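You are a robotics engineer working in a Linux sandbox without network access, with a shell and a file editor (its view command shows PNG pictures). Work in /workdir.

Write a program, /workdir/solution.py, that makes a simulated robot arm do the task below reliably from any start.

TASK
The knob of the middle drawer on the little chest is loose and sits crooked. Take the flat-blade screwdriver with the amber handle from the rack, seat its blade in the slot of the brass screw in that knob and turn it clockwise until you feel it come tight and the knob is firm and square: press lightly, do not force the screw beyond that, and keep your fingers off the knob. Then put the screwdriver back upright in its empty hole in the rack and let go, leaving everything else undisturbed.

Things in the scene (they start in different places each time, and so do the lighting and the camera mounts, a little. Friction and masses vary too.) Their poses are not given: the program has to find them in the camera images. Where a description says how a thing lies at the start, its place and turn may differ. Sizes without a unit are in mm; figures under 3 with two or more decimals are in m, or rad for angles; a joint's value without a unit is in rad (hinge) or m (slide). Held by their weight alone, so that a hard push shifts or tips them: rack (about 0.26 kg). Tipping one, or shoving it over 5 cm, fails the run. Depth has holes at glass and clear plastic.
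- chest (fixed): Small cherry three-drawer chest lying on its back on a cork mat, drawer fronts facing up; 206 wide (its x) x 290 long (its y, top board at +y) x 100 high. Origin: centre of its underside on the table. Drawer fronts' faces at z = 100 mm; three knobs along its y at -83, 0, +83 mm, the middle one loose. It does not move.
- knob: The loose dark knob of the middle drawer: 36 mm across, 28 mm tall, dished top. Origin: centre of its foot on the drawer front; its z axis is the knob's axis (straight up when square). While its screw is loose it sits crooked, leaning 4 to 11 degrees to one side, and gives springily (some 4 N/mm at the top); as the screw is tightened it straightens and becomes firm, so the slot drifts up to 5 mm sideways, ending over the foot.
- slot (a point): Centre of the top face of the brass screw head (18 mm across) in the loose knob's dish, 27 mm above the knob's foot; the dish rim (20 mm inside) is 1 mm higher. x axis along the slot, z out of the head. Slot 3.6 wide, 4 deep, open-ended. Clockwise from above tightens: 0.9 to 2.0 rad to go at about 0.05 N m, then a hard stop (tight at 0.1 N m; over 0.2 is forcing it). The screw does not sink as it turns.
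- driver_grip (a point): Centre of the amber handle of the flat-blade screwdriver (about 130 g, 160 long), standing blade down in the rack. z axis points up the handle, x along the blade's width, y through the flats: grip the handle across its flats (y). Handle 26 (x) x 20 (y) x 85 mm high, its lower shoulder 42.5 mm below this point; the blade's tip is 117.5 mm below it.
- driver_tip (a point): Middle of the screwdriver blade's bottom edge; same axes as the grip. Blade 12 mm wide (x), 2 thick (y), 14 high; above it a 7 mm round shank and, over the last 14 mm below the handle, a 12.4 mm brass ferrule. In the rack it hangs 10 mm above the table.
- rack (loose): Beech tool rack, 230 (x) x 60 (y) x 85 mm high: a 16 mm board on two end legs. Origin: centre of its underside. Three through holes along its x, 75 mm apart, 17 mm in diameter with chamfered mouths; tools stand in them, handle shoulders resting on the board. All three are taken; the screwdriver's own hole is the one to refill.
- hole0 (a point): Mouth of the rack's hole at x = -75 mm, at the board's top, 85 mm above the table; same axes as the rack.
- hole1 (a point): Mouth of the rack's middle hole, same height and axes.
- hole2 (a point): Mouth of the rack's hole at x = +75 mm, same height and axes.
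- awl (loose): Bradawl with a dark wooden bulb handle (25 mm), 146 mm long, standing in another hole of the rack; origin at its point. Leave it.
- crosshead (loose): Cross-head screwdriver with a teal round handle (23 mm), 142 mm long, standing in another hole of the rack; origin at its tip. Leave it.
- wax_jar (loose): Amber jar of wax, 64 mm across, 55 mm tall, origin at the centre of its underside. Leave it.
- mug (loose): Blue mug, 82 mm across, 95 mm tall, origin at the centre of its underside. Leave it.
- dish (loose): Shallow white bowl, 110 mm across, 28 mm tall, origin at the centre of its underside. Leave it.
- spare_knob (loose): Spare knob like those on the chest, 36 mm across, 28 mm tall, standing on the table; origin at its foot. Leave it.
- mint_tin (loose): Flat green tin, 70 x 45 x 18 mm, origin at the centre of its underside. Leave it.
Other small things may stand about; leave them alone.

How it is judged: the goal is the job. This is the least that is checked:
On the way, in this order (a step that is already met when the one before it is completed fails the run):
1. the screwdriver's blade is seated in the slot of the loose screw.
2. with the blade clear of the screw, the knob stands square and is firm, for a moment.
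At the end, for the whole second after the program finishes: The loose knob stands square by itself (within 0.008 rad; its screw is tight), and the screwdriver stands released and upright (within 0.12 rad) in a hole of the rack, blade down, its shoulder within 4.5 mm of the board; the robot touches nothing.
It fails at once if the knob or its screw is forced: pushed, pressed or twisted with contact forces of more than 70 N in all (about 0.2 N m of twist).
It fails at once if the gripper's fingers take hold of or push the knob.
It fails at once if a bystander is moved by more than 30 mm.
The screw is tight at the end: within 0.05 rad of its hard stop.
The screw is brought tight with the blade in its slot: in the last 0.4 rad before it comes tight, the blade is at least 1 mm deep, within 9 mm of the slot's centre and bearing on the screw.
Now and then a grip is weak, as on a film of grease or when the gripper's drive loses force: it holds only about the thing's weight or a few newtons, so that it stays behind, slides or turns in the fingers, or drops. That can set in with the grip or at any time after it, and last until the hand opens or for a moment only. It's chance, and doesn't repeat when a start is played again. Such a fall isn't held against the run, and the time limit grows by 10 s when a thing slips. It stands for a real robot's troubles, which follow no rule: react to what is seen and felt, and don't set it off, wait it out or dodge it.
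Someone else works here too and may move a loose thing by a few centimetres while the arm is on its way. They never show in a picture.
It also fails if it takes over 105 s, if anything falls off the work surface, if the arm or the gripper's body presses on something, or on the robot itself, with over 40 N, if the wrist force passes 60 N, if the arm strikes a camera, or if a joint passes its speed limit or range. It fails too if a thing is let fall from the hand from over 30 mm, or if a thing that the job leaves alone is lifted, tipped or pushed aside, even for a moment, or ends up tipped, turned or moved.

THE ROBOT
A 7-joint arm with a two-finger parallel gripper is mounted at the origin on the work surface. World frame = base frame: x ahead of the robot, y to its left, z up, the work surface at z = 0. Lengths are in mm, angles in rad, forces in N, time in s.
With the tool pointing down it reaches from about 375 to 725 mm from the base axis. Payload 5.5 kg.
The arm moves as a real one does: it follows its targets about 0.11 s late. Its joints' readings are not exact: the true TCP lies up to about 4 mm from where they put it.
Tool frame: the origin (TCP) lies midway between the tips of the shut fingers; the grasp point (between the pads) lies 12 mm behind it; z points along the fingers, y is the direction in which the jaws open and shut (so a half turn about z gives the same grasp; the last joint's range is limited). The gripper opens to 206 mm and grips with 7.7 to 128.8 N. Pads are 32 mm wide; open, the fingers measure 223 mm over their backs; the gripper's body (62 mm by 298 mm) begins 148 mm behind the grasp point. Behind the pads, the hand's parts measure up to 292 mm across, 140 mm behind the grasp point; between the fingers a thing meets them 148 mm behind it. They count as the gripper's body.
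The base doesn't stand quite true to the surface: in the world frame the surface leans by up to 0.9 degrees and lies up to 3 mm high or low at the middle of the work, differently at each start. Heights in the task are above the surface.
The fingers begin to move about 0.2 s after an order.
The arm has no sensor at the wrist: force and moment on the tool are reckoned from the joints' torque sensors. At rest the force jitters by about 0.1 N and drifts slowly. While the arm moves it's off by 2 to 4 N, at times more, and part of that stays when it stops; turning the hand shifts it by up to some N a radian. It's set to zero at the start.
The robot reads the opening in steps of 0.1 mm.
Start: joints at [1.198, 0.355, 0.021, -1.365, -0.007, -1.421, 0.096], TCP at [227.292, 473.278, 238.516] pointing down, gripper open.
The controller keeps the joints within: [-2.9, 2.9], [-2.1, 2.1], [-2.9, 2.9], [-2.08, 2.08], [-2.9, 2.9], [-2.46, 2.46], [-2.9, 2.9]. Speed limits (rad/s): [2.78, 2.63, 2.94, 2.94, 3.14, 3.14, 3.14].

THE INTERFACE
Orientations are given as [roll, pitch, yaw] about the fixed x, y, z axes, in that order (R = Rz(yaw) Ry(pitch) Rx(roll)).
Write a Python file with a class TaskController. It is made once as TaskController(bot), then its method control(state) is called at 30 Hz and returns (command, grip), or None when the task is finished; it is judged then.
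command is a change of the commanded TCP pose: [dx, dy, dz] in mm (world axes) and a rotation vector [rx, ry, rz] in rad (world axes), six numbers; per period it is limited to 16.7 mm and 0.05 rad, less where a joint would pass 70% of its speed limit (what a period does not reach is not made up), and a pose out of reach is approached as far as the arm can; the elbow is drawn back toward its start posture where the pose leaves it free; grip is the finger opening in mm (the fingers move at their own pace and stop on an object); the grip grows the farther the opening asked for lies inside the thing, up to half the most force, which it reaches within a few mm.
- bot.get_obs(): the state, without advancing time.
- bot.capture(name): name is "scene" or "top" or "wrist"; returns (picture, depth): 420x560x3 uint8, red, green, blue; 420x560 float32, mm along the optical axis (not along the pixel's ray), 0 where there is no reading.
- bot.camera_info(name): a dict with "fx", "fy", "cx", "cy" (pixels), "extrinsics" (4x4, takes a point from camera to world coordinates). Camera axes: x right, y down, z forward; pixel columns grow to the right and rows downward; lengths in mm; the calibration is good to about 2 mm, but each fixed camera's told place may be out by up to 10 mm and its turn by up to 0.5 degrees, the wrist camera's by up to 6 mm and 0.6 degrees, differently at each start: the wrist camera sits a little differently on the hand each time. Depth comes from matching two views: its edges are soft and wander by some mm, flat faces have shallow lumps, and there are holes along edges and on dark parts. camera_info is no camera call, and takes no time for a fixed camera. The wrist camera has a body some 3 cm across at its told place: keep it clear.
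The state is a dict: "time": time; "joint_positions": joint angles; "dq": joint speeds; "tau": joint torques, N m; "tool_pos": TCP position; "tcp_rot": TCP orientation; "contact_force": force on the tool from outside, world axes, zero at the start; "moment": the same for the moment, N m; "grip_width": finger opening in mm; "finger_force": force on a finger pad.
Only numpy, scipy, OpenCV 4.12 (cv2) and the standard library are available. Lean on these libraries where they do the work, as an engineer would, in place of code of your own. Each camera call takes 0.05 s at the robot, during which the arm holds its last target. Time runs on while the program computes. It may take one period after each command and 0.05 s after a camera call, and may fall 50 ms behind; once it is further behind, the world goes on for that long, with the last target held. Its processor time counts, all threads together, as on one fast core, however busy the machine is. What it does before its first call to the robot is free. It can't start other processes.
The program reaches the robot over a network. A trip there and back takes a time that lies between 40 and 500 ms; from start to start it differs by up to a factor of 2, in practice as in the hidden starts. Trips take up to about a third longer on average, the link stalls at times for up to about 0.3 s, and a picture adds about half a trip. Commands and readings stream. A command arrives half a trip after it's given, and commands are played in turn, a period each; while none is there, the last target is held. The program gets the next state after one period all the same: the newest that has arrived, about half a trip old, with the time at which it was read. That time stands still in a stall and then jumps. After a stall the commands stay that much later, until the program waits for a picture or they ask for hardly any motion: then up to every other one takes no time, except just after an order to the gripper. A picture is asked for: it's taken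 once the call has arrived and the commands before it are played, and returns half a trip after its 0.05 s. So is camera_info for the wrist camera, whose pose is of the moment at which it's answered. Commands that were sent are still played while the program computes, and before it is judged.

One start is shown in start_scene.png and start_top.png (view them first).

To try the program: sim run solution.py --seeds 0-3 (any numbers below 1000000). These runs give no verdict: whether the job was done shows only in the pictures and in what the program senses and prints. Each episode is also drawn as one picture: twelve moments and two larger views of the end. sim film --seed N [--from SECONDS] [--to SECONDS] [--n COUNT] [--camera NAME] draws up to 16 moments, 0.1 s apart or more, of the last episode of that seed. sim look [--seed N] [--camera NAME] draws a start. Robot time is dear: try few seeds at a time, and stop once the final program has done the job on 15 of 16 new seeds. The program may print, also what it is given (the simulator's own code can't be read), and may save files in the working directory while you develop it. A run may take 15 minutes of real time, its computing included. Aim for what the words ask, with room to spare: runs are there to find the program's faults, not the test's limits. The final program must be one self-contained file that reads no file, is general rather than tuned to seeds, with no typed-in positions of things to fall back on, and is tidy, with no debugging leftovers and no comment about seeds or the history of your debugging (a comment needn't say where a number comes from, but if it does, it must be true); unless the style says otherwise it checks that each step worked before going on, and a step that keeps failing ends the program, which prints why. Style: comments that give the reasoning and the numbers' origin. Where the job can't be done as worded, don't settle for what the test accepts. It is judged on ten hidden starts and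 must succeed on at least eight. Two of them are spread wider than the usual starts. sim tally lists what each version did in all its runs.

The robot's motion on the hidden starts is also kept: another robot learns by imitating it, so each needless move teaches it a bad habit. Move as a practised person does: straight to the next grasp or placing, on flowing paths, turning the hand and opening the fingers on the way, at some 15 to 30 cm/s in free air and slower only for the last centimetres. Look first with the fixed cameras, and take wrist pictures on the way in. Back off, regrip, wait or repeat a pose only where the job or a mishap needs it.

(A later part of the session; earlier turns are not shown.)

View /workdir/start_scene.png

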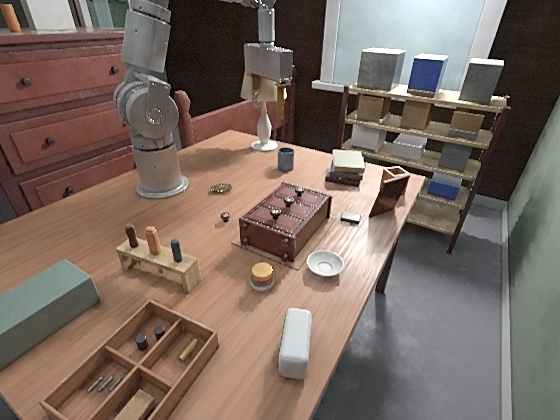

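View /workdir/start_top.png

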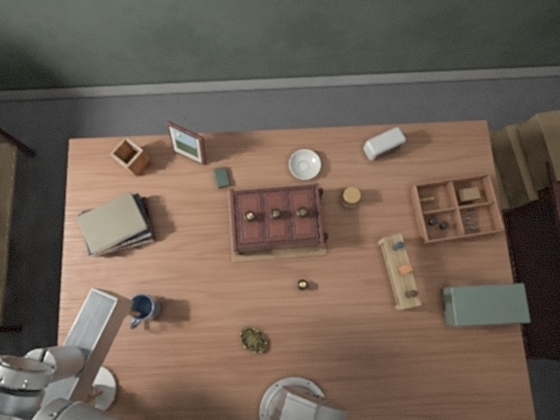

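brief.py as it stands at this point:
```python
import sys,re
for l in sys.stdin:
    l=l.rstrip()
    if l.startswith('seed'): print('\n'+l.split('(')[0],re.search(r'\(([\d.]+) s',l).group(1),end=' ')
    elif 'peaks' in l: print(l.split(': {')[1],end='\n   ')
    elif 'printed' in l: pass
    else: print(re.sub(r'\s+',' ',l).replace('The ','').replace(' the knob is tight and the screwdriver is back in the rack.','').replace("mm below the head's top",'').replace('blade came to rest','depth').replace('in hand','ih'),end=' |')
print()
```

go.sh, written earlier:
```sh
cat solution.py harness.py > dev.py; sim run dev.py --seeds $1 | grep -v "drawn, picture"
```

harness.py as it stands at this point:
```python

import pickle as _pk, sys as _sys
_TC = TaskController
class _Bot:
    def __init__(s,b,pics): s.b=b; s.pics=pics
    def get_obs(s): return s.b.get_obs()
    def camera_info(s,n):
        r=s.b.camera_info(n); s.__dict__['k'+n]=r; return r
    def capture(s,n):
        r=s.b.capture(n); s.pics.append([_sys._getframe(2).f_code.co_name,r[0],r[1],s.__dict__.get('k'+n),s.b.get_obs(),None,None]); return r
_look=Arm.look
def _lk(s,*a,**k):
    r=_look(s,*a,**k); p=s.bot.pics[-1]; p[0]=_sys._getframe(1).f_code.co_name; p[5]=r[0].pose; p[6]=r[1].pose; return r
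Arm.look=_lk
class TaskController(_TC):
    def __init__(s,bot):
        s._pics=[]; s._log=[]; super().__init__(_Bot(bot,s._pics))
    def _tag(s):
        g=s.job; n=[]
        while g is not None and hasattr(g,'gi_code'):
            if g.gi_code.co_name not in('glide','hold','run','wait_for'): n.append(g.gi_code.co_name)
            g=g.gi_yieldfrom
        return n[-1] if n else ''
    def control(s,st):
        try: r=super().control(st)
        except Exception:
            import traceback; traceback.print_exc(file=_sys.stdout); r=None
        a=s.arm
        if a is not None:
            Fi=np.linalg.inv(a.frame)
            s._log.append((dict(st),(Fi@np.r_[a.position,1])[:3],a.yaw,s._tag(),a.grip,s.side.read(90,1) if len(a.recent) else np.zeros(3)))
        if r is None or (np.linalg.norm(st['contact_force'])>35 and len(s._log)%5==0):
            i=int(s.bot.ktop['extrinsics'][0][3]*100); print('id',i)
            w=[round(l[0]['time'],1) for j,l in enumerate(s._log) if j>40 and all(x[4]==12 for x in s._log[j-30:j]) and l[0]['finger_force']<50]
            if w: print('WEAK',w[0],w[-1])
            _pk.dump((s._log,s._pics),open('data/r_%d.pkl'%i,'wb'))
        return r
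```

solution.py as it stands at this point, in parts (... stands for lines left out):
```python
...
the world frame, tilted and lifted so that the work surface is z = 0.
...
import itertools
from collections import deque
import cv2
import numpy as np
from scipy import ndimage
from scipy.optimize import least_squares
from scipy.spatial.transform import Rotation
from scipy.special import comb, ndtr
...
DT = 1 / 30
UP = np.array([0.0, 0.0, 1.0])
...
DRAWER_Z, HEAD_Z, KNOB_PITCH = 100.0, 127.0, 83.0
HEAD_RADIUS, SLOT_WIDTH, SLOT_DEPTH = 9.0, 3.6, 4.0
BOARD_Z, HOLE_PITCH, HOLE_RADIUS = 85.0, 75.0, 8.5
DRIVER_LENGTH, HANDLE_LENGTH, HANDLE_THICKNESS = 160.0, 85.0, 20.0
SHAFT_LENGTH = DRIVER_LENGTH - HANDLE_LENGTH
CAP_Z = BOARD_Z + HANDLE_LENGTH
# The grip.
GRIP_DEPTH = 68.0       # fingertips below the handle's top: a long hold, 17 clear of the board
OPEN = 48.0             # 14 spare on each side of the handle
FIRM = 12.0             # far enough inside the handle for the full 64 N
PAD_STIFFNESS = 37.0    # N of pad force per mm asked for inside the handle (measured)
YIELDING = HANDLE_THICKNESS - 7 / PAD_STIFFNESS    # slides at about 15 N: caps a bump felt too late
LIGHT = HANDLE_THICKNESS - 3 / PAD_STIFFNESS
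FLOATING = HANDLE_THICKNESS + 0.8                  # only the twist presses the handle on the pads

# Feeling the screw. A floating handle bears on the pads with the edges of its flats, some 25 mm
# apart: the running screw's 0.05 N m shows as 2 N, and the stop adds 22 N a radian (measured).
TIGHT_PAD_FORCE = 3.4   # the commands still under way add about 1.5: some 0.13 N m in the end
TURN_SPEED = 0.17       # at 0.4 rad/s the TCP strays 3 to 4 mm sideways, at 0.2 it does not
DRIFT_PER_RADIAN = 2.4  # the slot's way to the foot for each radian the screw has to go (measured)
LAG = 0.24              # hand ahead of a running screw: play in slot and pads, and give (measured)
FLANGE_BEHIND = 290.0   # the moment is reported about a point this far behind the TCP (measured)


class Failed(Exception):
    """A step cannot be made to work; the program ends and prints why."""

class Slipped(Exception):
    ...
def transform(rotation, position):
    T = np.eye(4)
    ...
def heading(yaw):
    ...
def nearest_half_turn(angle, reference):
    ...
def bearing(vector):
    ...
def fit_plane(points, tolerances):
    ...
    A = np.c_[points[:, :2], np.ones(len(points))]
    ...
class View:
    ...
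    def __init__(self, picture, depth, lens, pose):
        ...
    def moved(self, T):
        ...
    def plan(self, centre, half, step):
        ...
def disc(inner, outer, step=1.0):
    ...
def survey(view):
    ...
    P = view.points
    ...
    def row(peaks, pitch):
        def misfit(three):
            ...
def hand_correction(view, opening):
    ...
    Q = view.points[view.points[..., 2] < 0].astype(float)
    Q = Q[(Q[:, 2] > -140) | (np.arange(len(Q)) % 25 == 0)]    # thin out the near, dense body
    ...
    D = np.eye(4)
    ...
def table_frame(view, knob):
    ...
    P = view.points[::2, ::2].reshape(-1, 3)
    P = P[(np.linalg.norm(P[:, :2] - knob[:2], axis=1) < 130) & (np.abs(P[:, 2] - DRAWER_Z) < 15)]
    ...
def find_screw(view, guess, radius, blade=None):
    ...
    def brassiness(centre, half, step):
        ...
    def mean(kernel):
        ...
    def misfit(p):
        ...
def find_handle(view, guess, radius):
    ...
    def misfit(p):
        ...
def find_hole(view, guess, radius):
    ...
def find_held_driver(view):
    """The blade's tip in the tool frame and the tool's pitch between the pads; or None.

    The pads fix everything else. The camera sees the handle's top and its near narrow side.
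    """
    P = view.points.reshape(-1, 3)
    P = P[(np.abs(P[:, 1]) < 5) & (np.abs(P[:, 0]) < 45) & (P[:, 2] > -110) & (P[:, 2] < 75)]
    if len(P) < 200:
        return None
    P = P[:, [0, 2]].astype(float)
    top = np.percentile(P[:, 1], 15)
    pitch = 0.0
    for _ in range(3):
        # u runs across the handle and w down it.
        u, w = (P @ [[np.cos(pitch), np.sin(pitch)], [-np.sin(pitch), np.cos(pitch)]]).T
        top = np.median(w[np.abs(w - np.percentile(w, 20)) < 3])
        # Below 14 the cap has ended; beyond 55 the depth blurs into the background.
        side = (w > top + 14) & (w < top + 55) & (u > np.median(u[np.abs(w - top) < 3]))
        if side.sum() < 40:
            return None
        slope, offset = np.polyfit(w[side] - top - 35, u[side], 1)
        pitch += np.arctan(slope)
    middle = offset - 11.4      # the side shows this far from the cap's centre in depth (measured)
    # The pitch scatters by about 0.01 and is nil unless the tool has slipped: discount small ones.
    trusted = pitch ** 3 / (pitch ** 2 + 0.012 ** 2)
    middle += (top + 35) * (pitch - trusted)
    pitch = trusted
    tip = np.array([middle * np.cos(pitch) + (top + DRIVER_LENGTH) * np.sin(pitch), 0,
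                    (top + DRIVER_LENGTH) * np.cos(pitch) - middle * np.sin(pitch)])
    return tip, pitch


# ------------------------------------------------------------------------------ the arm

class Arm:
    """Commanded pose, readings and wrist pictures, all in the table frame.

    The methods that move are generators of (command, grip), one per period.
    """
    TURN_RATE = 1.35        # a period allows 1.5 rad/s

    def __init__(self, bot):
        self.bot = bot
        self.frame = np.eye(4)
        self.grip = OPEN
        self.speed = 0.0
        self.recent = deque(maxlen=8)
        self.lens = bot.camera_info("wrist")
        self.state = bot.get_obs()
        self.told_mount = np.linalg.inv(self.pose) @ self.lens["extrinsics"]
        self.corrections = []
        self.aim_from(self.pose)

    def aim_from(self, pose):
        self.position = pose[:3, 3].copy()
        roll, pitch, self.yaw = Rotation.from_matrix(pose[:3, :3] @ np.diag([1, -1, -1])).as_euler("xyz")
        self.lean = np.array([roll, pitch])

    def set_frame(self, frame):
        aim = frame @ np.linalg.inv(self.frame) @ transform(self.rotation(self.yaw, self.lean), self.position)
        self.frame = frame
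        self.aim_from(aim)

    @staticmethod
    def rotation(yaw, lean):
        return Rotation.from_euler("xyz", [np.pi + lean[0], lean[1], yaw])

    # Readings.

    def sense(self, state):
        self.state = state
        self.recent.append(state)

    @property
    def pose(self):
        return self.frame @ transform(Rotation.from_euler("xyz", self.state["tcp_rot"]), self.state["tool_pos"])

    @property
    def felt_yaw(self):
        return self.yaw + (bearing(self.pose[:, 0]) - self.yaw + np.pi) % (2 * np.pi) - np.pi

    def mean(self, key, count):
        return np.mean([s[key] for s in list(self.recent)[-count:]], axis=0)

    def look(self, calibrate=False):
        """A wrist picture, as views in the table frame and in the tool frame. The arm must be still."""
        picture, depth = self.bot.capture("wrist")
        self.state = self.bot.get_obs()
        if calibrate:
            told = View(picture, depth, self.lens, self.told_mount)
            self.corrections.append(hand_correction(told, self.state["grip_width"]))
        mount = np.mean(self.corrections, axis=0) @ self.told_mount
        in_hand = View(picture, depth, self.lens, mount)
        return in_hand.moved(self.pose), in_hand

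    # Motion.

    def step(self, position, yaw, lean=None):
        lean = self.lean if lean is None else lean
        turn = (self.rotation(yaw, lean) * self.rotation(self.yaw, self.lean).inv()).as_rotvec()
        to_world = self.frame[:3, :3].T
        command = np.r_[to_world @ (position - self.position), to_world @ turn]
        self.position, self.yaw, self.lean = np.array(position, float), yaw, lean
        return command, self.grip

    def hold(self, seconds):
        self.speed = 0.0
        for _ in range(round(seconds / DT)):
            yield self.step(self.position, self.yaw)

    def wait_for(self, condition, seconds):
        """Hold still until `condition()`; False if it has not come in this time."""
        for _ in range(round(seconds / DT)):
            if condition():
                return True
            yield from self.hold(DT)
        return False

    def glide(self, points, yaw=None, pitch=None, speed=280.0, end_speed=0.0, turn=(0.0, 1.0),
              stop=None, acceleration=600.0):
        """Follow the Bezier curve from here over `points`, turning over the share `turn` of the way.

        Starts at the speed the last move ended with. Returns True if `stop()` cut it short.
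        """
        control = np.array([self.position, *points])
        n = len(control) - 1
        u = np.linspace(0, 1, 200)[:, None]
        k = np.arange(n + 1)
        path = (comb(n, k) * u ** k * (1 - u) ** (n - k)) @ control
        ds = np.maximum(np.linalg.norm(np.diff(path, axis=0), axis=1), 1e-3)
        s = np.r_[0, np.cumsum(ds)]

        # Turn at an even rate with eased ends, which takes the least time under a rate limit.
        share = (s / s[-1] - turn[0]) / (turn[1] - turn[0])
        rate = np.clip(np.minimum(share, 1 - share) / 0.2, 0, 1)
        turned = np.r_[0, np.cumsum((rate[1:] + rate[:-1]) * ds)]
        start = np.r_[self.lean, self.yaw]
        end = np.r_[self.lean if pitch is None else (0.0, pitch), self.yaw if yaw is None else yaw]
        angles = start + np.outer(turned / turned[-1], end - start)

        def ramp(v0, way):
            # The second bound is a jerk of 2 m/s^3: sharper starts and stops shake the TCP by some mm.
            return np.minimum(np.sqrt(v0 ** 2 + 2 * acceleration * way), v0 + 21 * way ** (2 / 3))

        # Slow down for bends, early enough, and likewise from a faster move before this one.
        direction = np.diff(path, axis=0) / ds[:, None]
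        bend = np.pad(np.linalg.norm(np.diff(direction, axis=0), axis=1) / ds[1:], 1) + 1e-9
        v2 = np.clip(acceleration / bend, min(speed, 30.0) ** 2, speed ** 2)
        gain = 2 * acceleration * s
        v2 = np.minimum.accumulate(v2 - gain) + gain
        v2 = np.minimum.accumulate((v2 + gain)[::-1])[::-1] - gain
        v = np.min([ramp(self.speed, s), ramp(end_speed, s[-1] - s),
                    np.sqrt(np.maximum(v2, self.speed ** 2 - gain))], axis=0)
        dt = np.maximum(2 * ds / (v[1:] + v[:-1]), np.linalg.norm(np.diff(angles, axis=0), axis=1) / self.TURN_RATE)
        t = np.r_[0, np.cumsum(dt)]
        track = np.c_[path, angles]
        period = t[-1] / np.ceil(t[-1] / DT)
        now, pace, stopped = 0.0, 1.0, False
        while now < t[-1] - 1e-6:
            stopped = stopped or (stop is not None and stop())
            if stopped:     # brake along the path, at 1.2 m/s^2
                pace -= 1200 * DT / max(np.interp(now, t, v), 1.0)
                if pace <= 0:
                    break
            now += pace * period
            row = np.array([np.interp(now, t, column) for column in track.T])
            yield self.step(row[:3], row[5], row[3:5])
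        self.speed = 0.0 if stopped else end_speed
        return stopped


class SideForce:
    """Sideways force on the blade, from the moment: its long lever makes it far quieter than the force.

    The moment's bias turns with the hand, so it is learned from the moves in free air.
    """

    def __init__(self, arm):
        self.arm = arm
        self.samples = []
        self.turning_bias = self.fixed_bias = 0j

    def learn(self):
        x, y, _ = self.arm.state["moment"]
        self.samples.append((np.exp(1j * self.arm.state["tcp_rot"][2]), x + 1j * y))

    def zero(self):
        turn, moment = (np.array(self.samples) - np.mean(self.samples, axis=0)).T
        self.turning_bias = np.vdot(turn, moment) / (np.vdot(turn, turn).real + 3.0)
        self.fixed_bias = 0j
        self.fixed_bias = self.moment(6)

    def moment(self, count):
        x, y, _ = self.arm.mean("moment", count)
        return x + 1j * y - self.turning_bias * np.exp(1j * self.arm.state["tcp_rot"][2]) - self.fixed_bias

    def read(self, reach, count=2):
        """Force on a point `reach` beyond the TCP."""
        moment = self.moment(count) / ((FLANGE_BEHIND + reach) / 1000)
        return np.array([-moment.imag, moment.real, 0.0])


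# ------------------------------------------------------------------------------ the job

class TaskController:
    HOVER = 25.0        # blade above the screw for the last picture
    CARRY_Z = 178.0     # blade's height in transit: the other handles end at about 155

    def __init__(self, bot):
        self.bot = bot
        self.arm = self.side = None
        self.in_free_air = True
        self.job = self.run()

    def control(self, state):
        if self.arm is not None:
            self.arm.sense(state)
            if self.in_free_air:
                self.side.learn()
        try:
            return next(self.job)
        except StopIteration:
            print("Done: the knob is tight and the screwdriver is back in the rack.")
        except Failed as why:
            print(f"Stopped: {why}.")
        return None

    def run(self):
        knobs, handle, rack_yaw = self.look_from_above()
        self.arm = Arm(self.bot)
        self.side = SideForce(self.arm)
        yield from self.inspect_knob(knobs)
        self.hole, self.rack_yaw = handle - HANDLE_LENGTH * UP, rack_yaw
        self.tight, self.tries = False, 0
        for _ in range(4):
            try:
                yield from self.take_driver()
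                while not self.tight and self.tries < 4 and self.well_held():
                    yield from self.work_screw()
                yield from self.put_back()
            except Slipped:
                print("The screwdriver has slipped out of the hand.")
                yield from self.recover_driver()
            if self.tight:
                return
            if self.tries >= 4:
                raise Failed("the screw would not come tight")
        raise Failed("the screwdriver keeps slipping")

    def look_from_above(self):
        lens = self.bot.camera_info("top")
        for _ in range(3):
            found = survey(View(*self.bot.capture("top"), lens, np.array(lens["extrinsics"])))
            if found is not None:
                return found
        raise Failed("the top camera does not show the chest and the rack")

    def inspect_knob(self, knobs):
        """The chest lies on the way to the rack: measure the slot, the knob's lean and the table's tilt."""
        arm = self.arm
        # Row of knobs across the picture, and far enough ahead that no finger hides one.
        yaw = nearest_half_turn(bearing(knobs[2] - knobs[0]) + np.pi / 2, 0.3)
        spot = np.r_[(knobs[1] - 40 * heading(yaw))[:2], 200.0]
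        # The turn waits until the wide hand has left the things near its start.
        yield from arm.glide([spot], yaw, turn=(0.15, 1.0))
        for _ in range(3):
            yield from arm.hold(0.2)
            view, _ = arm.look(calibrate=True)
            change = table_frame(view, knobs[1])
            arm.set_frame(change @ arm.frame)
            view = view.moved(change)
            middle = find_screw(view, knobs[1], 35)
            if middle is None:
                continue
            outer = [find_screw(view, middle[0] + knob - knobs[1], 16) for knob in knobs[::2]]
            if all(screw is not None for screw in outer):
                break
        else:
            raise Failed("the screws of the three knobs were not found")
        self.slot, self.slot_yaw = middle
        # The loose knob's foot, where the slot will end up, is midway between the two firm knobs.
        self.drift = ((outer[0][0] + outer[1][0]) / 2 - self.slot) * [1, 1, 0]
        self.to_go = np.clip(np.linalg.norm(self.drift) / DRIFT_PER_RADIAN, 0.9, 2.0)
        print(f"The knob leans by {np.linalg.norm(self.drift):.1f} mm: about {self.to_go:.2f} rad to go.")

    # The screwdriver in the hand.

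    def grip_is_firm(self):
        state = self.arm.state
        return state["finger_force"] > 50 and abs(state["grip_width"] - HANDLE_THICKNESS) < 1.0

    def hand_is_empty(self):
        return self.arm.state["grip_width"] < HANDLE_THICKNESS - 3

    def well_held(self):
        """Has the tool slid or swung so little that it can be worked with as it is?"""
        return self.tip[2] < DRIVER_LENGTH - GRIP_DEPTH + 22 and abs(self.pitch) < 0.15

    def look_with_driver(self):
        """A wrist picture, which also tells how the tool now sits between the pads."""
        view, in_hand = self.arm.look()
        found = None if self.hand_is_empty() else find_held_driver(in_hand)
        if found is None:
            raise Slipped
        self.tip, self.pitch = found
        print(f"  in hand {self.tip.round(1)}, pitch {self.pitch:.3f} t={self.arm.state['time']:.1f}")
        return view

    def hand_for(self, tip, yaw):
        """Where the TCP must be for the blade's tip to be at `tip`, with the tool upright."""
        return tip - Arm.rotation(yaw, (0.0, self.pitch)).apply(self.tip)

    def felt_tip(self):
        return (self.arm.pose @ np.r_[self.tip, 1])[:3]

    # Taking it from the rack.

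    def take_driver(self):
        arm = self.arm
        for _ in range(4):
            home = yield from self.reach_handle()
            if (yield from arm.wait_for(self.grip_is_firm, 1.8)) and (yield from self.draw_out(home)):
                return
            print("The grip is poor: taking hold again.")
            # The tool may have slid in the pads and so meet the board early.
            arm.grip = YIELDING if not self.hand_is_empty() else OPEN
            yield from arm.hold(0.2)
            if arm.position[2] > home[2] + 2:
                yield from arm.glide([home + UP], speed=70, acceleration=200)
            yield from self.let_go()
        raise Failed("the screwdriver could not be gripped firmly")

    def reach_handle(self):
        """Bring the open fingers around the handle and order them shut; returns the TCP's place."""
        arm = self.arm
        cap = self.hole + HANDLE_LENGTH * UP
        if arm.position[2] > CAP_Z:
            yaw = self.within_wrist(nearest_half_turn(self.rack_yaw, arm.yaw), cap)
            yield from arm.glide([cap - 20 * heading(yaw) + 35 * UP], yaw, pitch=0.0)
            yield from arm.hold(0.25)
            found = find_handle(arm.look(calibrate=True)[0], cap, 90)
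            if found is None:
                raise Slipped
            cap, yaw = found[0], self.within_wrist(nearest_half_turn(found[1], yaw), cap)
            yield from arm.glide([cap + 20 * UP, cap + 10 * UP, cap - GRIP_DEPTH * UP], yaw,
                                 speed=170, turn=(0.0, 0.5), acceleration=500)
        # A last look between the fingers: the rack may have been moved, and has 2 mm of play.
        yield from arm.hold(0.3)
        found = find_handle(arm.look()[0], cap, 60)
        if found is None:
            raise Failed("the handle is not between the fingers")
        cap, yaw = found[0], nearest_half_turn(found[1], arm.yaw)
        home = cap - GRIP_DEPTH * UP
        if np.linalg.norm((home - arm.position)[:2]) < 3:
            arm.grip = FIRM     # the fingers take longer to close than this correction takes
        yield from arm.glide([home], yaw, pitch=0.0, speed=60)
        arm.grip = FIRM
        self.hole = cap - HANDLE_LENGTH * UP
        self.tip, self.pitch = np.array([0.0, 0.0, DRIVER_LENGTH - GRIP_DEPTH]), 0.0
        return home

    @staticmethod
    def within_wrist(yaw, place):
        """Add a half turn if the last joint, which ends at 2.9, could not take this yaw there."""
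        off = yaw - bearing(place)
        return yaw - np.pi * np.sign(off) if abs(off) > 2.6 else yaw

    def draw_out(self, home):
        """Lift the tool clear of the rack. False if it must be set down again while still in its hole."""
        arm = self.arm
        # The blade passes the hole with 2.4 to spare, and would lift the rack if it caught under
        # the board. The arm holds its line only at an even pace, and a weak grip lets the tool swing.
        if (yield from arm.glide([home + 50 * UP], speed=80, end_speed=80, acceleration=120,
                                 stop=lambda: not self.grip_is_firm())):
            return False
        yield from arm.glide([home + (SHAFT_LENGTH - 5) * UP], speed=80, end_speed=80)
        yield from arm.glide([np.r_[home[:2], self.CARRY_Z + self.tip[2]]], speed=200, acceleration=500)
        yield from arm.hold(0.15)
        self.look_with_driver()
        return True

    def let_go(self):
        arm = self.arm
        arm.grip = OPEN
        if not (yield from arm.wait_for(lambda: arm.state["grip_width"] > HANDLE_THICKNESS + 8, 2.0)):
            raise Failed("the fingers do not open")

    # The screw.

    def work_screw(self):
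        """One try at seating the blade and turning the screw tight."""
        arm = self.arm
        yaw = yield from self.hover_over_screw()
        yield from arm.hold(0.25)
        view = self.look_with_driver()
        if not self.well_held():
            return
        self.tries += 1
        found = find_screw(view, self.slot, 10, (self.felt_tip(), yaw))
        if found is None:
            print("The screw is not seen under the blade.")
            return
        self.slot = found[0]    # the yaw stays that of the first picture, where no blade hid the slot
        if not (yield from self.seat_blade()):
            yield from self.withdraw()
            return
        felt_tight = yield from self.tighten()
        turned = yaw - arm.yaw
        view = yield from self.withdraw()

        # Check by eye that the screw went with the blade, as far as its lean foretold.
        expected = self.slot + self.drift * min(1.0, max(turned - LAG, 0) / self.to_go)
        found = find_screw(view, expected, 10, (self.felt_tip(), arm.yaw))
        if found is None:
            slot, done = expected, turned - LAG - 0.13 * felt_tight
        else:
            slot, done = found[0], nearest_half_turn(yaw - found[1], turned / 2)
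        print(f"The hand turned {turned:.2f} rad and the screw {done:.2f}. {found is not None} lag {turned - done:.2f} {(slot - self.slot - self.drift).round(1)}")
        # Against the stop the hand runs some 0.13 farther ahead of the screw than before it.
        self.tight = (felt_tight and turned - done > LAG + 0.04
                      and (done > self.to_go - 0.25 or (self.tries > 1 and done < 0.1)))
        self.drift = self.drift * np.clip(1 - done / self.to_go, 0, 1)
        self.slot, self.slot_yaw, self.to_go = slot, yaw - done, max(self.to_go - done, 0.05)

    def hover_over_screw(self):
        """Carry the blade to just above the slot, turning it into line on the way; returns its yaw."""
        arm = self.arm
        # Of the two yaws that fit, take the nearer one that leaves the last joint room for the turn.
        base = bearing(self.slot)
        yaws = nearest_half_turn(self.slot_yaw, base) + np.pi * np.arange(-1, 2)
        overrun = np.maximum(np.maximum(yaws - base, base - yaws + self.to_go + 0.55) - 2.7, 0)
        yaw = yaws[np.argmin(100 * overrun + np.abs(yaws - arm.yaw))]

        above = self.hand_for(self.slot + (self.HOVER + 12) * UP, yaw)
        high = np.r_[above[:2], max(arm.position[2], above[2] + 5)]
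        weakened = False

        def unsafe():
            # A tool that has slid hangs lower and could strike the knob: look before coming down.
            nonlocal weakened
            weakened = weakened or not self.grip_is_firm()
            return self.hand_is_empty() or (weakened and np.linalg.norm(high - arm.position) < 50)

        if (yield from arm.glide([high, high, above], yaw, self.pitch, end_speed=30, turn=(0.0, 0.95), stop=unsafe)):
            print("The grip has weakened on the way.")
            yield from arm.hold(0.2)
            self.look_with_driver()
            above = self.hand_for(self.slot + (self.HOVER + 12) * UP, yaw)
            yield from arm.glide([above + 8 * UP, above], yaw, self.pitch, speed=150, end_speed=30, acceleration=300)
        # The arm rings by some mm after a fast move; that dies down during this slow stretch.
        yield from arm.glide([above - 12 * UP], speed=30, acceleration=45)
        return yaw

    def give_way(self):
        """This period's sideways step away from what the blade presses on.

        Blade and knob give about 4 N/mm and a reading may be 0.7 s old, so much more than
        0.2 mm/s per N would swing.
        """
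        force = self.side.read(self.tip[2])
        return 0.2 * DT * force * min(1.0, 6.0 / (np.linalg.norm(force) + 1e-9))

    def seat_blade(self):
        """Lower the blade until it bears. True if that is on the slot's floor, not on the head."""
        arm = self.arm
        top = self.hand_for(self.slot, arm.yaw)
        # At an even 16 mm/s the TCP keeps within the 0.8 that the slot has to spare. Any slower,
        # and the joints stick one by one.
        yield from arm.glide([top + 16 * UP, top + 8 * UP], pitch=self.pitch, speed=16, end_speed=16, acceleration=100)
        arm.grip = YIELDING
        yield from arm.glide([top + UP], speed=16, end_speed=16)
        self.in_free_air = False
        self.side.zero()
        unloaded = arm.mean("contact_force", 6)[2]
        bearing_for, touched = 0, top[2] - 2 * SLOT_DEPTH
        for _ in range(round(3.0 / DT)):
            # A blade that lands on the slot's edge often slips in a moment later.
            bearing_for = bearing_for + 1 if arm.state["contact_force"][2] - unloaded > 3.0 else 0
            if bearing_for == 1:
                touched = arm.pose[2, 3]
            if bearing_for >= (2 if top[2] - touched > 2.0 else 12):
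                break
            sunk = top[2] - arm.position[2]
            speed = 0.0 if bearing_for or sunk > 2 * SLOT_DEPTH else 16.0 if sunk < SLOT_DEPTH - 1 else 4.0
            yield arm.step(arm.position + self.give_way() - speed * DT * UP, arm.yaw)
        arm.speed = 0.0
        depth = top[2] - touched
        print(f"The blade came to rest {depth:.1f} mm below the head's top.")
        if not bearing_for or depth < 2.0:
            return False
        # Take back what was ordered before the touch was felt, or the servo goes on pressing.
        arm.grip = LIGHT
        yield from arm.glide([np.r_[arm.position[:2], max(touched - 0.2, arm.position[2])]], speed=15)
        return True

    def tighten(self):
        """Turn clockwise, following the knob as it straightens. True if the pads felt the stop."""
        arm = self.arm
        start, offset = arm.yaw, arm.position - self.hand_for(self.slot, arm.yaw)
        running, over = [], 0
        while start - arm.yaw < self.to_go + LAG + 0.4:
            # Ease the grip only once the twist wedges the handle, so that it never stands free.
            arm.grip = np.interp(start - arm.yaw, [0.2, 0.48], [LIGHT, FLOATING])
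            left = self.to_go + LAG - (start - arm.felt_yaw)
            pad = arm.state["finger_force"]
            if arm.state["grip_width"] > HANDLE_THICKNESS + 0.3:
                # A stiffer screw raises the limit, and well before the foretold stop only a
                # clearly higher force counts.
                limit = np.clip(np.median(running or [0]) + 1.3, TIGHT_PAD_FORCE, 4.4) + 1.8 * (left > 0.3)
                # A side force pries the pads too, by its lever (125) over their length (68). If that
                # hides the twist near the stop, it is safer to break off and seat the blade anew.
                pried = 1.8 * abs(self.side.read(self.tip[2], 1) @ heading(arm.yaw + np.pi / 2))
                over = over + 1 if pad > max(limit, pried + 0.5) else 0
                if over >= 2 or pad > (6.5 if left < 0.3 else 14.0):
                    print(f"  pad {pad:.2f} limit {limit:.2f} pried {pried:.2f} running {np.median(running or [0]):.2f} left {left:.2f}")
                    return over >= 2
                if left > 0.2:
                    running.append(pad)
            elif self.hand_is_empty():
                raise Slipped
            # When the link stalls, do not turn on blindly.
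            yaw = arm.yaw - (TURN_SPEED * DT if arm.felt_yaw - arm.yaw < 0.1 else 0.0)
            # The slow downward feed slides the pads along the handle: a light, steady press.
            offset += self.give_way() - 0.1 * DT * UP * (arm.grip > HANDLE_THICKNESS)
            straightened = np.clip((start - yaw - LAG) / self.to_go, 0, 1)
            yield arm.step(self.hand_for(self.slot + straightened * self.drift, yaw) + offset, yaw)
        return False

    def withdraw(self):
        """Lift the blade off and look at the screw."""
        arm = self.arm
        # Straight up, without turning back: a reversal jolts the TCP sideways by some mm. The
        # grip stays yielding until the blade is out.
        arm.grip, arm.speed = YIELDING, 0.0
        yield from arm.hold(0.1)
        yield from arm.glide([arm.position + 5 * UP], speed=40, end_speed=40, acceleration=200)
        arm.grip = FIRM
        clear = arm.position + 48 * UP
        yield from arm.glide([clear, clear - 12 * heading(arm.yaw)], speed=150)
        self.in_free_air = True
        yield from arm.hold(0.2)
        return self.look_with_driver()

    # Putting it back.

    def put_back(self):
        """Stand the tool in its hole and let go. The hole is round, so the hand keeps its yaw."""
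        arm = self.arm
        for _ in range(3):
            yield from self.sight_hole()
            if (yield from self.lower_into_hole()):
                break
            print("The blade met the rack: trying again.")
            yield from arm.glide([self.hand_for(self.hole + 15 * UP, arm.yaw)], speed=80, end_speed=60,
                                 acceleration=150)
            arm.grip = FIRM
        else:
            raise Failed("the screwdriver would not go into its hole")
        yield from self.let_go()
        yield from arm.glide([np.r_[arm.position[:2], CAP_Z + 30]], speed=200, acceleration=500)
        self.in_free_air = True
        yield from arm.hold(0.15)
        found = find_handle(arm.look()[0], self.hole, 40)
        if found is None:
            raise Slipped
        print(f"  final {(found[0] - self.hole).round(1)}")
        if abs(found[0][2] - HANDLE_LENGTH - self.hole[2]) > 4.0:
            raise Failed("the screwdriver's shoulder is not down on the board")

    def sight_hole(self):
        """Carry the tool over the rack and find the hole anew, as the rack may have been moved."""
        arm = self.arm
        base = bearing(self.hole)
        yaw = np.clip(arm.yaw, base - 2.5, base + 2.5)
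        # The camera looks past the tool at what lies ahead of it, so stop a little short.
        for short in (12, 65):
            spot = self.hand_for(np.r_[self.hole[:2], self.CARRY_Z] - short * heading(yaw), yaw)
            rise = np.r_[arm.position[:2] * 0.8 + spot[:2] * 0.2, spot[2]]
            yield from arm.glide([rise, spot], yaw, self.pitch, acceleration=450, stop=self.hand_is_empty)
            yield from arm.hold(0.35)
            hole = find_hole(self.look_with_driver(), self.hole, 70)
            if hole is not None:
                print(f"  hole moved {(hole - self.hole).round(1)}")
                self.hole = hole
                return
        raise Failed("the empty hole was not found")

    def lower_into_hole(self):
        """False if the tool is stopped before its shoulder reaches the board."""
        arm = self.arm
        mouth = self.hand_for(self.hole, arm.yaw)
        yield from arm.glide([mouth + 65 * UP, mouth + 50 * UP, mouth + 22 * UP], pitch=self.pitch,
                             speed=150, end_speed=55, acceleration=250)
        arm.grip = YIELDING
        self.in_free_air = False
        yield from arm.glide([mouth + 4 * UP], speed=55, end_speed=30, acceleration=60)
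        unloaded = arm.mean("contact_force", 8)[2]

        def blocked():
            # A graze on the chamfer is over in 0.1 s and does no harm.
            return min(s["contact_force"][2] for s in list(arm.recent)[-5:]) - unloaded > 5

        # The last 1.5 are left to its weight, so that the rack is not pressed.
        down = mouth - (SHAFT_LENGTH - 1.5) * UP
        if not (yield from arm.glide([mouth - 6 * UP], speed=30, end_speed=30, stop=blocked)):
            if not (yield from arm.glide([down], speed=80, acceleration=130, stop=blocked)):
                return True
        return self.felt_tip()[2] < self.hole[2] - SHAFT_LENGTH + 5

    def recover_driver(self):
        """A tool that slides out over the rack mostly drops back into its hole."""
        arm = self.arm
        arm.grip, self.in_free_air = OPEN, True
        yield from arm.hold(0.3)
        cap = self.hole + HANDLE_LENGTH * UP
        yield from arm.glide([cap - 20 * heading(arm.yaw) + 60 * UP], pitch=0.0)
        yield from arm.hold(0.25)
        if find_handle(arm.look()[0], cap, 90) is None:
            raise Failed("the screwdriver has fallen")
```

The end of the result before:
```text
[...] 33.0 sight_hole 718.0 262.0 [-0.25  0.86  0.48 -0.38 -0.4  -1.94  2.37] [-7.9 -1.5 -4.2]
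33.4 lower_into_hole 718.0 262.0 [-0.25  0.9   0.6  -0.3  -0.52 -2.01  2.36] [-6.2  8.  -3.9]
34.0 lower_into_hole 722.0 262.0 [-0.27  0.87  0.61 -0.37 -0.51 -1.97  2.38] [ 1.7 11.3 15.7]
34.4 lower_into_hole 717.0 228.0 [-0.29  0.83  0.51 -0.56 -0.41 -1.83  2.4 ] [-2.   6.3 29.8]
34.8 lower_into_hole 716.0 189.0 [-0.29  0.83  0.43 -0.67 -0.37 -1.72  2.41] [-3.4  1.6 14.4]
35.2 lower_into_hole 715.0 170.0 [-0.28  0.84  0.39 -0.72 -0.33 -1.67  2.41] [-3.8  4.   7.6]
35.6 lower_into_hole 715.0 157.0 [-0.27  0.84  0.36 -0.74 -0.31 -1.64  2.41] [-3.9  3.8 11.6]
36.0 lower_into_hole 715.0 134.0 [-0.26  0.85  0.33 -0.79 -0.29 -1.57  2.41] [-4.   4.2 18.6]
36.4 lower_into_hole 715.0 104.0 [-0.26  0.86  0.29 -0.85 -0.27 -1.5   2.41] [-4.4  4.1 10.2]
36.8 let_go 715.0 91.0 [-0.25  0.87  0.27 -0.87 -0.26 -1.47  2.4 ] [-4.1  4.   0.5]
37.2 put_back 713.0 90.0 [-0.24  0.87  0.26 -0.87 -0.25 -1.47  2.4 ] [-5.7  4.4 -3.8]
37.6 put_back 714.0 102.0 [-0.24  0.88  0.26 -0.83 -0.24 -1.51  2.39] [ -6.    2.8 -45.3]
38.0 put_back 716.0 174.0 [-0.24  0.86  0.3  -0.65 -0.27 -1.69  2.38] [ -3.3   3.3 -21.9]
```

```bash
cd /workdir; python3 - <<'E'
s=open('solution.py').read()
def rep(a,b):
    global s
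    assert s.count(a)==1,a
    s=s.replace(a,b)
def between(a,b,new):
    global s
    i=s.index(a); j=s.index(b,i); s=s[:i]+new+s[j:]
rep("FLOATING = HANDLE_THICKNESS + 0.8 ","FLOATING = HANDLE_THICKNESS + 1.2 ")
rep("TIGHT_PAD_FORCE = 3.4 ","TIGHT_PAD_FORCE = 3.3 ")
rep("TURN_SPEED = 0.17","TURN_SPEED = 0.16")
rep("LAG = 0.24 ","LAG = 0.26 ")
rep("    TURN_RATE = 1.35        # a period allows 1.5 rad/s\n",'''    TURN_RATE = 1.35        # a period allows 1.5 rad/s
    # From a fit of the TCP to the joint angles: the shoulder's height, the wrist centre's distance
    # behind the TCP, and the span between the two with the elbow still bent by 0.4 rad.
    SHOULDER_Z, WRIST_BEHIND, SPAN = 333.0, 469.0, 809.0
''')
between("    def look(self","    def hold(",'''    def look(self, settle, calibrate=False):
        """Rest `settle` seconds and take a wrist picture: views in the table and the tool frame."""
        yield from self.hold(settle)
        picture, depth = self.bot.capture("wrist")
        self.state = self.bot.get_obs()
        if np.linalg.norm(self.pose[:3, 3] - self.position) > 4.0:
            # Still swinging, or a command was cut short: come to rest and count on from there.
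            yield from self.hold(0.7)
            picture, depth = self.bot.capture("wrist")
            self.state = self.bot.get_obs()
            if np.linalg.norm(self.pose[:3, 3] - self.position) > 2.0:
                self.aim_from(self.pose)
        if calibrate:
            told = View(picture, depth, self.lens, self.told_mount)
            self.corrections.append(hand_correction(told, self.state["grip_width"]))
        mount = np.mean(self.corrections, axis=0) @ self.told_mount
        in_hand = View(picture, depth, self.lens, mount)
        return in_hand.moved(self.pose), in_hand

    # Motion.

    def overreach(self, position, rotation):
        """How far toward the base this pose must be drawn for the elbow to stay bent."""
        wrist = np.linalg.solve(self.frame, np.r_[position - rotation.apply(self.WRIST_BEHIND * UP), 1])
        return max(np.hypot(*wrist[:2]) - np.sqrt(self.SPAN ** 2 - (wrist[2] - self.SHOULDER_Z) ** 2), 0.0)

    def step(self, position, yaw, lean=None):
        lean = self.lean if lean is None else lean
        rotation = self.rotation(yaw, lean)
        position = position - self.overreach(position, rotation) * heading(bearing(position))
        turn = (rotation * self.rotation(self.yaw, self.lean).inv()).as_rotvec()
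        to_world = self.frame[:3, :3].T
        command = np.r_[to_world @ (position - self.position), to_world @ turn]
        self.position, self.yaw, self.lean = position, yaw, lean
        return command, self.grip

''')
rep('''        roll, pitch, self.yaw = Rotation.from_matrix(pose[:3, :3] @ np.diag([1, -1, -1])).as_euler("xyz")
''','''        roll, pitch, yaw = Rotation.from_matrix(pose[:3, :3] @ np.diag([1, -1, -1])).as_euler("xyz")
        self.yaw = self.unwound(yaw)
''')
rep("        self.corrections = []\n","        self.corrections = []\n        self.yaw = 0.0\n")
rep('''        return self.yaw + (bearing(self.pose[:, 0]) - self.yaw + np.pi) % (2 * np.pi) - np.pi
''','''        return self.unwound(bearing(self.pose[:, 0]))

    def unwound(self, yaw):
        return self.yaw + (yaw - self.yaw + np.pi) % (2 * np.pi) - np.pi
''')
rep('''            yield from arm.hold(0.2)
            view, _ = arm.look(calibrate=True)''','''            view, _ = yield from arm.look(0.25, calibrate=True)''')
rep("(w > top + 14) & (w < top + 55)","(w > top + 13) & (w < top + 62)")
rep("Below 14 the cap has ended; beyond 55","Below 13 the cap has ended; beyond 62")
between("    def look_with_driver","    def hand_for",'''    def look_with_driver(self, settle, untouched=False):
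        """A wrist picture, which also tells how the tool now sits between the pads.

        If the tool is `untouched` since the last picture and agrees with it, the two are averaged.
        """
        view, in_hand = yield from self.arm.look(settle)
        found = None if self.hand_is_empty() else find_held_driver(in_hand)
        if found is None:
            raise Slipped
        tip, pitch = found
        print(f"  in hand {tip.round(1)}, pitch {pitch:.3f} t={self.arm.state['time']:.1f}")
        if untouched and abs(tip[2] - self.tip[2]) < 0.7 and abs(pitch - self.pitch) < 0.03:
            tip, pitch = (tip + self.tip) / 2, (pitch + self.pitch) / 2
        self.tip, self.pitch = tip, pitch
        return view

''')
rep('''        for _ in range(4):
            home = yield''','''        for _ in range(7):
            home = yield''')
rep('''            yield from arm.hold(0.25)
            found = find_handle(arm.look(calibrate=True)[0], cap, 90)''','''            view, _ = yield from arm.look(0.25, calibrate=True)
            found = find_handle(view, cap, 90)''')
rep('''        yield from arm.hold(0.3)
        found = find_handle(arm.look()[0], cap, 60)''','''        view, _ = yield from arm.look(0.3)
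        found = find_handle(view, cap, 60)''')
rep('''        home = cap - GRIP_DEPTH * UP
        if np''','''        # The height stays: a hand still sinking as it grips would press the tool onto the board.
        home = np.r_[cap[:2], arm.position[2]]
        if np''')
rep("DRIVER_LENGTH - GRIP_DEPTH]), 0.0","DRIVER_LENGTH - cap[2] + home[2]]), 0.0")
rep("            if arm.position[2] > home[2] + 2:\n                yield from arm.glide([home + UP]","            if arm.position[2] > home[2] + 3:\n                yield from arm.glide([home + 2 * UP]")
between("        yield from arm.glide([home + (SHAFT_LENGTH - 5)","    def let_go",'''        yield from arm.glide([home + (SHAFT_LENGTH + 4) * UP], speed=80, end_speed=80)
        return True

''')
rep('"""Lift the tool clear of the rack. False','"""Lift the blade out of its hole. False')
rep('''        yield from arm.hold(0.25)
        view = self.look_with_driver()
        if not self.well_held():''','''        # No rest before this picture: in a pause the elbow's slow swing makes joints reverse and
        # jerk the camera by 1 or 2 mm, while a steady descent only leaves its height a little off.
        view = yield from self.look_with_driver(0.0)
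        if not self.well_held():''')
rep('''            print("The screw is not seen under the blade.")
''','''            print("The screw is not seen under the blade.")
            yield from self.withdraw(15)
''')
rep('''            yield from self.withdraw()
            return
''','''            yield from self.withdraw(self.HOVER + 15)
            return
''')
rep("        view = yield from self.withdraw()\n","        # Up and a little back, so that the blade does not hide the slot.\n        yield from self.withdraw(50, back=12)\n        view = yield from self.look_with_driver(0.2)\n")
rep("turned - done > LAG + 0.04","turned - done > LAG + 0.05")
between("        above = self.hand_for(self.slot + (self.HOVER + 12)","    def give_way",'''        above = self.hand_for(self.slot + (self.HOVER + 14) * UP, yaw)
        route = [above + 6 * UP, above]
        if np.linalg.norm((above - arm.position)[:2]) > 30:     # from the rack: up, over and down
            top = self.CARRY_Z + self.tip[2] + 15
            route = 2 * [np.r_[arm.position[:2], top]] + 2 * [np.r_[above[:2], top]] + [above]
        was_firm = weakened = False

        def unsafe():
            # A tool that has slid hangs lower and could strike the knob: look before coming down.
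            nonlocal was_firm, weakened
            was_firm = was_firm or self.grip_is_firm()
            weakened = weakened or (was_firm and not self.grip_is_firm())
            return self.hand_is_empty() or (weakened and np.linalg.norm(above - arm.position) < 70)

        if (yield from arm.glide(route, yaw, self.pitch, end_speed=self.CREEP, turn=(0.0, 0.93), stop=unsafe)):
            print("The grip has weakened on the way.")
            yield from self.look_with_driver(0.2)
            above = self.hand_for(self.slot + (self.HOVER + 14) * UP, yaw)
            yield from arm.glide([above + 8 * UP, above], yaw, self.pitch, speed=150, end_speed=self.CREEP,
                                 acceleration=300)
        # The arm rings by some mm after a fast move; that dies down during this slow stretch.
        yield from arm.glide([above - 14 * UP], speed=self.CREEP, end_speed=self.CREEP)
        return yaw

''')
rep("    CARRY_Z = 178.0 ","    CREEP = 16.0        # at this even pace the TCP keeps its line; much slower, joints stick in turn\n    CARRY_Z = 178.0 ")
between("        # At an even 16 mm/s","        self.in_free_air = False\n        self.side",'''        arm.speed = self.CREEP
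        yield from arm.glide([top + 17 * UP, top + 8 * UP], pitch=self.pitch, speed=self.CREEP, end_speed=self.CREEP)
        arm.grip = YIELDING
        yield from arm.glide([top + UP], speed=self.CREEP, end_speed=self.CREEP)
''')
rep("else 16.0 if sunk","else self.CREEP if sunk")
between("        running, over = [], 0","            # When the link stalls",'''        running, over, slack = [], 0, 0
        while start - arm.yaw < self.to_go + LAG + 0.4:
            # Ease the grip only once the twist wedges the handle, so that it never stands free.
            arm.grip = np.interp(start - arm.yaw, [0.2, 0.52], [LIGHT, FLOATING])
            turned = start - arm.felt_yaw
            left = self.to_go + LAG - turned
            pad = arm.state["finger_force"]
            slack = slack + 1 if pad < 0.4 and turned > 0.25 else 0
            if slack >= 4:
                print("The screw gives no resistance: the blade is not in the slot.")
                return False
            if arm.state["grip_width"] > HANDLE_THICKNESS + 0.3:
                # A stiffer screw raises the limit. A side force pries the pads too, so well before
                # the foretold stop only a clearly higher force counts.
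                limit = np.clip(np.median(running or [0]) + 1.2, TIGHT_PAD_FORCE, 4.4) if left < 0.3 else 6.0
                over = over + 1 if pad > limit else 0
                if over >= 2:
                    print(f"  pad {pad:.2f} limit {limit:.2f} running {np.median(running or [0]):.2f} left {left:.2f}")
                    return True
                if left > 0.2:
                    running.append(pad)
''')
between("    def withdraw(self","    # Putting it back",'''    def withdraw(self, height, back=0.0):
        arm = self.arm
        # Straight up, without turning back: a reversal jolts the TCP sideways by some mm. The
        # grip stays yielding until the blade is out.
        clear = arm.position + height * UP
        arm.grip = YIELDING
        yield from arm.hold(0.1)
        yield from arm.glide([arm.position + 5 * UP], speed=40, end_speed=40, acceleration=200)
        arm.grip = FIRM
        yield from arm.glide([clear, clear - back * heading(arm.yaw)], speed=150)
        self.in_free_air = True

''')
rep('''        yield from arm.hold(0.15)
        found = find_handle(arm.look()[0], self.hole, 40)''','''        view, _ = yield from arm.look(0.15)
        found = find_handle(view, self.hole, 40)''')
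between("        base = bearing(self.hole)","            if hole is not None",'''        # The camera looks past the tool at what lies ahead of it, so stop a little short. Near full
        # reach the hand has to stay on the base's side of the hole, and so must face outward.
        base = bearing(self.hole)
        leeway = 2.5 if np.linalg.norm(self.hole[:2]) < 670 else 1.0
        yaw = np.clip(arm.yaw, base - leeway, base + leeway)
        for short in (12, 65):
            spot = self.hand_for(np.r_[self.hole[:2], self.CARRY_Z] - short * heading(yaw), yaw)
            rise = np.r_[arm.position[:2] * 0.8 + spot[:2] * 0.2, spot[2]]
            yield from arm.glide([rise, spot], yaw, self.pitch, acceleration=450, stop=self.hand_is_empty)
            view = yield from self.look_with_driver(0.4, untouched)
            hole = find_hole(view, self.hole, 70)
''')
rep("def sight_hole(self):","def sight_hole(self, untouched):")
rep('''        for _ in range(3):
            yield from self.sight_hole()''','''        for attempt in range(4):
            yield from self.sight_hole(untouched=attempt == 0)''')
rep('''        yield from arm.hold(0.25)
        if find_handle(arm.look()[0], cap, 90) is None:''','''        view, _ = yield from arm.look(0.25)
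        if find_handle(view, cap, 90) is None:''')
open('solution.py','w').write(s)
h=open('harness.py').read()
h=h.replace("r=_look(s,*a,**k); p=s.bot.pics[-1]; p[0]=_sys._getframe(1).f_code.co_name;","nm=_sys._getframe(1).f_code.co_name; r=yield from _look(s,*a,**k); p=s.bot.pics[-1]; p[0]=nm;").replace("'wait_for'","'wait_for','look','_lk'")
open('harness.py','w').write(h)
E
sh go.sh 10-16 | python3 brief.py
```

```text

seed 10: ran  38.91 'wrist_N': 17.71, 'joint_speed': 0.25}
    knob leans by 3.4 mm: about 1.42 rad to go. | ih [ 4. 0. 90.6], pitch 0.025 t=13.8 | depth 2.8 . | pad 3.56 limit 3.30 running 1.61 left -0.12 | ih [ 3.5 0. 89.7], pitch 0.023 t=29.1 | hand turned 1.83 rad and the screw 1.44. True lag 0.39 [ 1.4 -1.2 1.8] | ih [ 5.3 0. 89.7], pitch 0.035 t=32.5 | hole moved [-0. 0.3 0.7] | final [-1.9 -0.6 85.5] | Done: | id 34602 |
seed 11: ran  39.81 'wrist_N': 14.95, 'joint_speed': 0.34}
    knob leans by 4.3 mm: about 1.80 rad to go. | ih [ 0.2 0. 91.3], pitch 0.001 t=13.0 | depth 2.7 . | pad 3.50 limit 3.30 running 1.25 left -0.11 | ih [ 4.5 0. 89.4], pitch 0.037 t=30.6 | hand turned 2.21 rad and the screw 1.83. True lag 0.38 [ 0.4 -0.1 0.9] | ih [ 3. 0. 89.4], pitch 0.026 t=33.4 | hole moved [-1.3 1.7 -0.3] | final [-0.2 0.5 85.5] | Done: | id 28945 |
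seed 12: ran  51.86 'wrist_N': 18.3, 'joint_speed': 0.38}
    knob leans by 3.8 mm: about 1.60 rad to go. | ih [ 2.2 0. 91.5], pitch 0.009 t=12.6 | depth 2.7 . | pad 3.35 limit 3.30 running 1.72 left -0.04 | ih [ 0.9 0. 91. ], pitch 0.001 t=28.6 | hand turned 1.95 rad and the screw 1.64. True lag 0.30 [ 0.4 -0. 0.1] | ih [ 0.9 0. 91. ], pitch 0.000 t=30.2 | depth -0.5 . | ih [ 1. 0. 91.5], pitch 0.000 t=34.9 | depth 1.6 . | ih [ 0.8 0. 90.8], pitch -0.002 t=39.6 | depth 1.6 . | ih [ 1.5 0. 90.2], pitch 0.005 t=45.5 | hole moved [ 1. 1.2 -0.5] | final [-0.2 0.5 85.7] | Stopped: the screw would not come tight. | id 29624 | WEAK 31.0 31.1 |
seed 13: ran  41.58 'wrist_N': 19.52, 'joint_speed': 0.39}
    knob leans by 4.7 mm: about 1.96 rad to go. | ih [-0.1 0. 92.3], pitch -0.007 t=13.8 | depth 3.1 . | pad 3.51 limit 3.30 running 2.05 left -0.03 | ih [ 0.3 0. 91.3], pitch -0.000 t=32.4 | hand turned 2.33 rad and the screw 1.91. True lag 0.41 [0.5 0.6 0.9] | ih [ 0.5 0. 91.4], pitch 0.002 t=35.2 | hole moved [1.2 0.9 1.4] | final [ 0.8 0.9 84.8] | Done: | id 34089 |
seed 14: ran  34.8 'wrist_N': 14.17, 'joint_speed': 0.47}
    knob leans by 3.1 mm: about 1.30 rad to go. | ih [-0.2 0. 90.2], pitch -0.000 t=11.8 | depth 2.4 . | pad 3.46 limit 3.30 running 1.15 left -0.09 | ih [-3.3 0. 89.6], pitch -0.032 t=26.1 | hand turned 1.69 rad and the screw 1.31. True lag 0.38 [ 1.3 -0.1 0.9] | ih [-0.6 0. 89.7], pitch -0.010 t=28.6 | hole moved [-0.1 0.4 1.7] | final [ 0. 0.1 84.9] | Done: | id 31367 |
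seed 15: ran  37.43 'wrist_N': 17.52, 'joint_speed': 0.27}
    knob leans by 3.4 mm: about 1.40 rad to go. | ih [ 0.8 0. 91.8], pitch 0.000 t=13.2 | depth 2.6 . | pad 3.52 limit 3.30 running 1.23 left -0.03 | ih [ 3.6 0. 91. ], pitch 0.022 t=27.9 | hand turned 1.73 rad and the screw 1.36. True lag 0.37 [-0.5 0.5 0.7] | ih [ 3.7 0. 91.1], pitch 0.022 t=31.1 | hole moved [ 1.2 -0.4 0.4] | final [-0.7 -0.6 85.2] | Done: | id 29904 |
seed 16: ran  35.73 'wrist_N': 16.03, 'joint_speed': 0.4}
    knob leans by 3.0 mm: about 1.26 rad to go. | ih [ 0.9 0. 91.9], pitch 0.000 t=12.7 | depth 2.5 . | pad 3.55 limit 3.30 running 1.37 left -0.15 | ih [ 3.8 0. 91.1], pitch 0.025 t=27.1 | hand turned 1.70 rad and the screw 1.33. True lag 0.38 [ 0.4 -0.2 0.9] | ih [ 3.8 0. 91.2], pitch 0.024 t=29.5 | hole moved [0.3 1.4 0.6] | final [-0.1 -0.1 85.3] | Done: | id 30491 |7 run |
```

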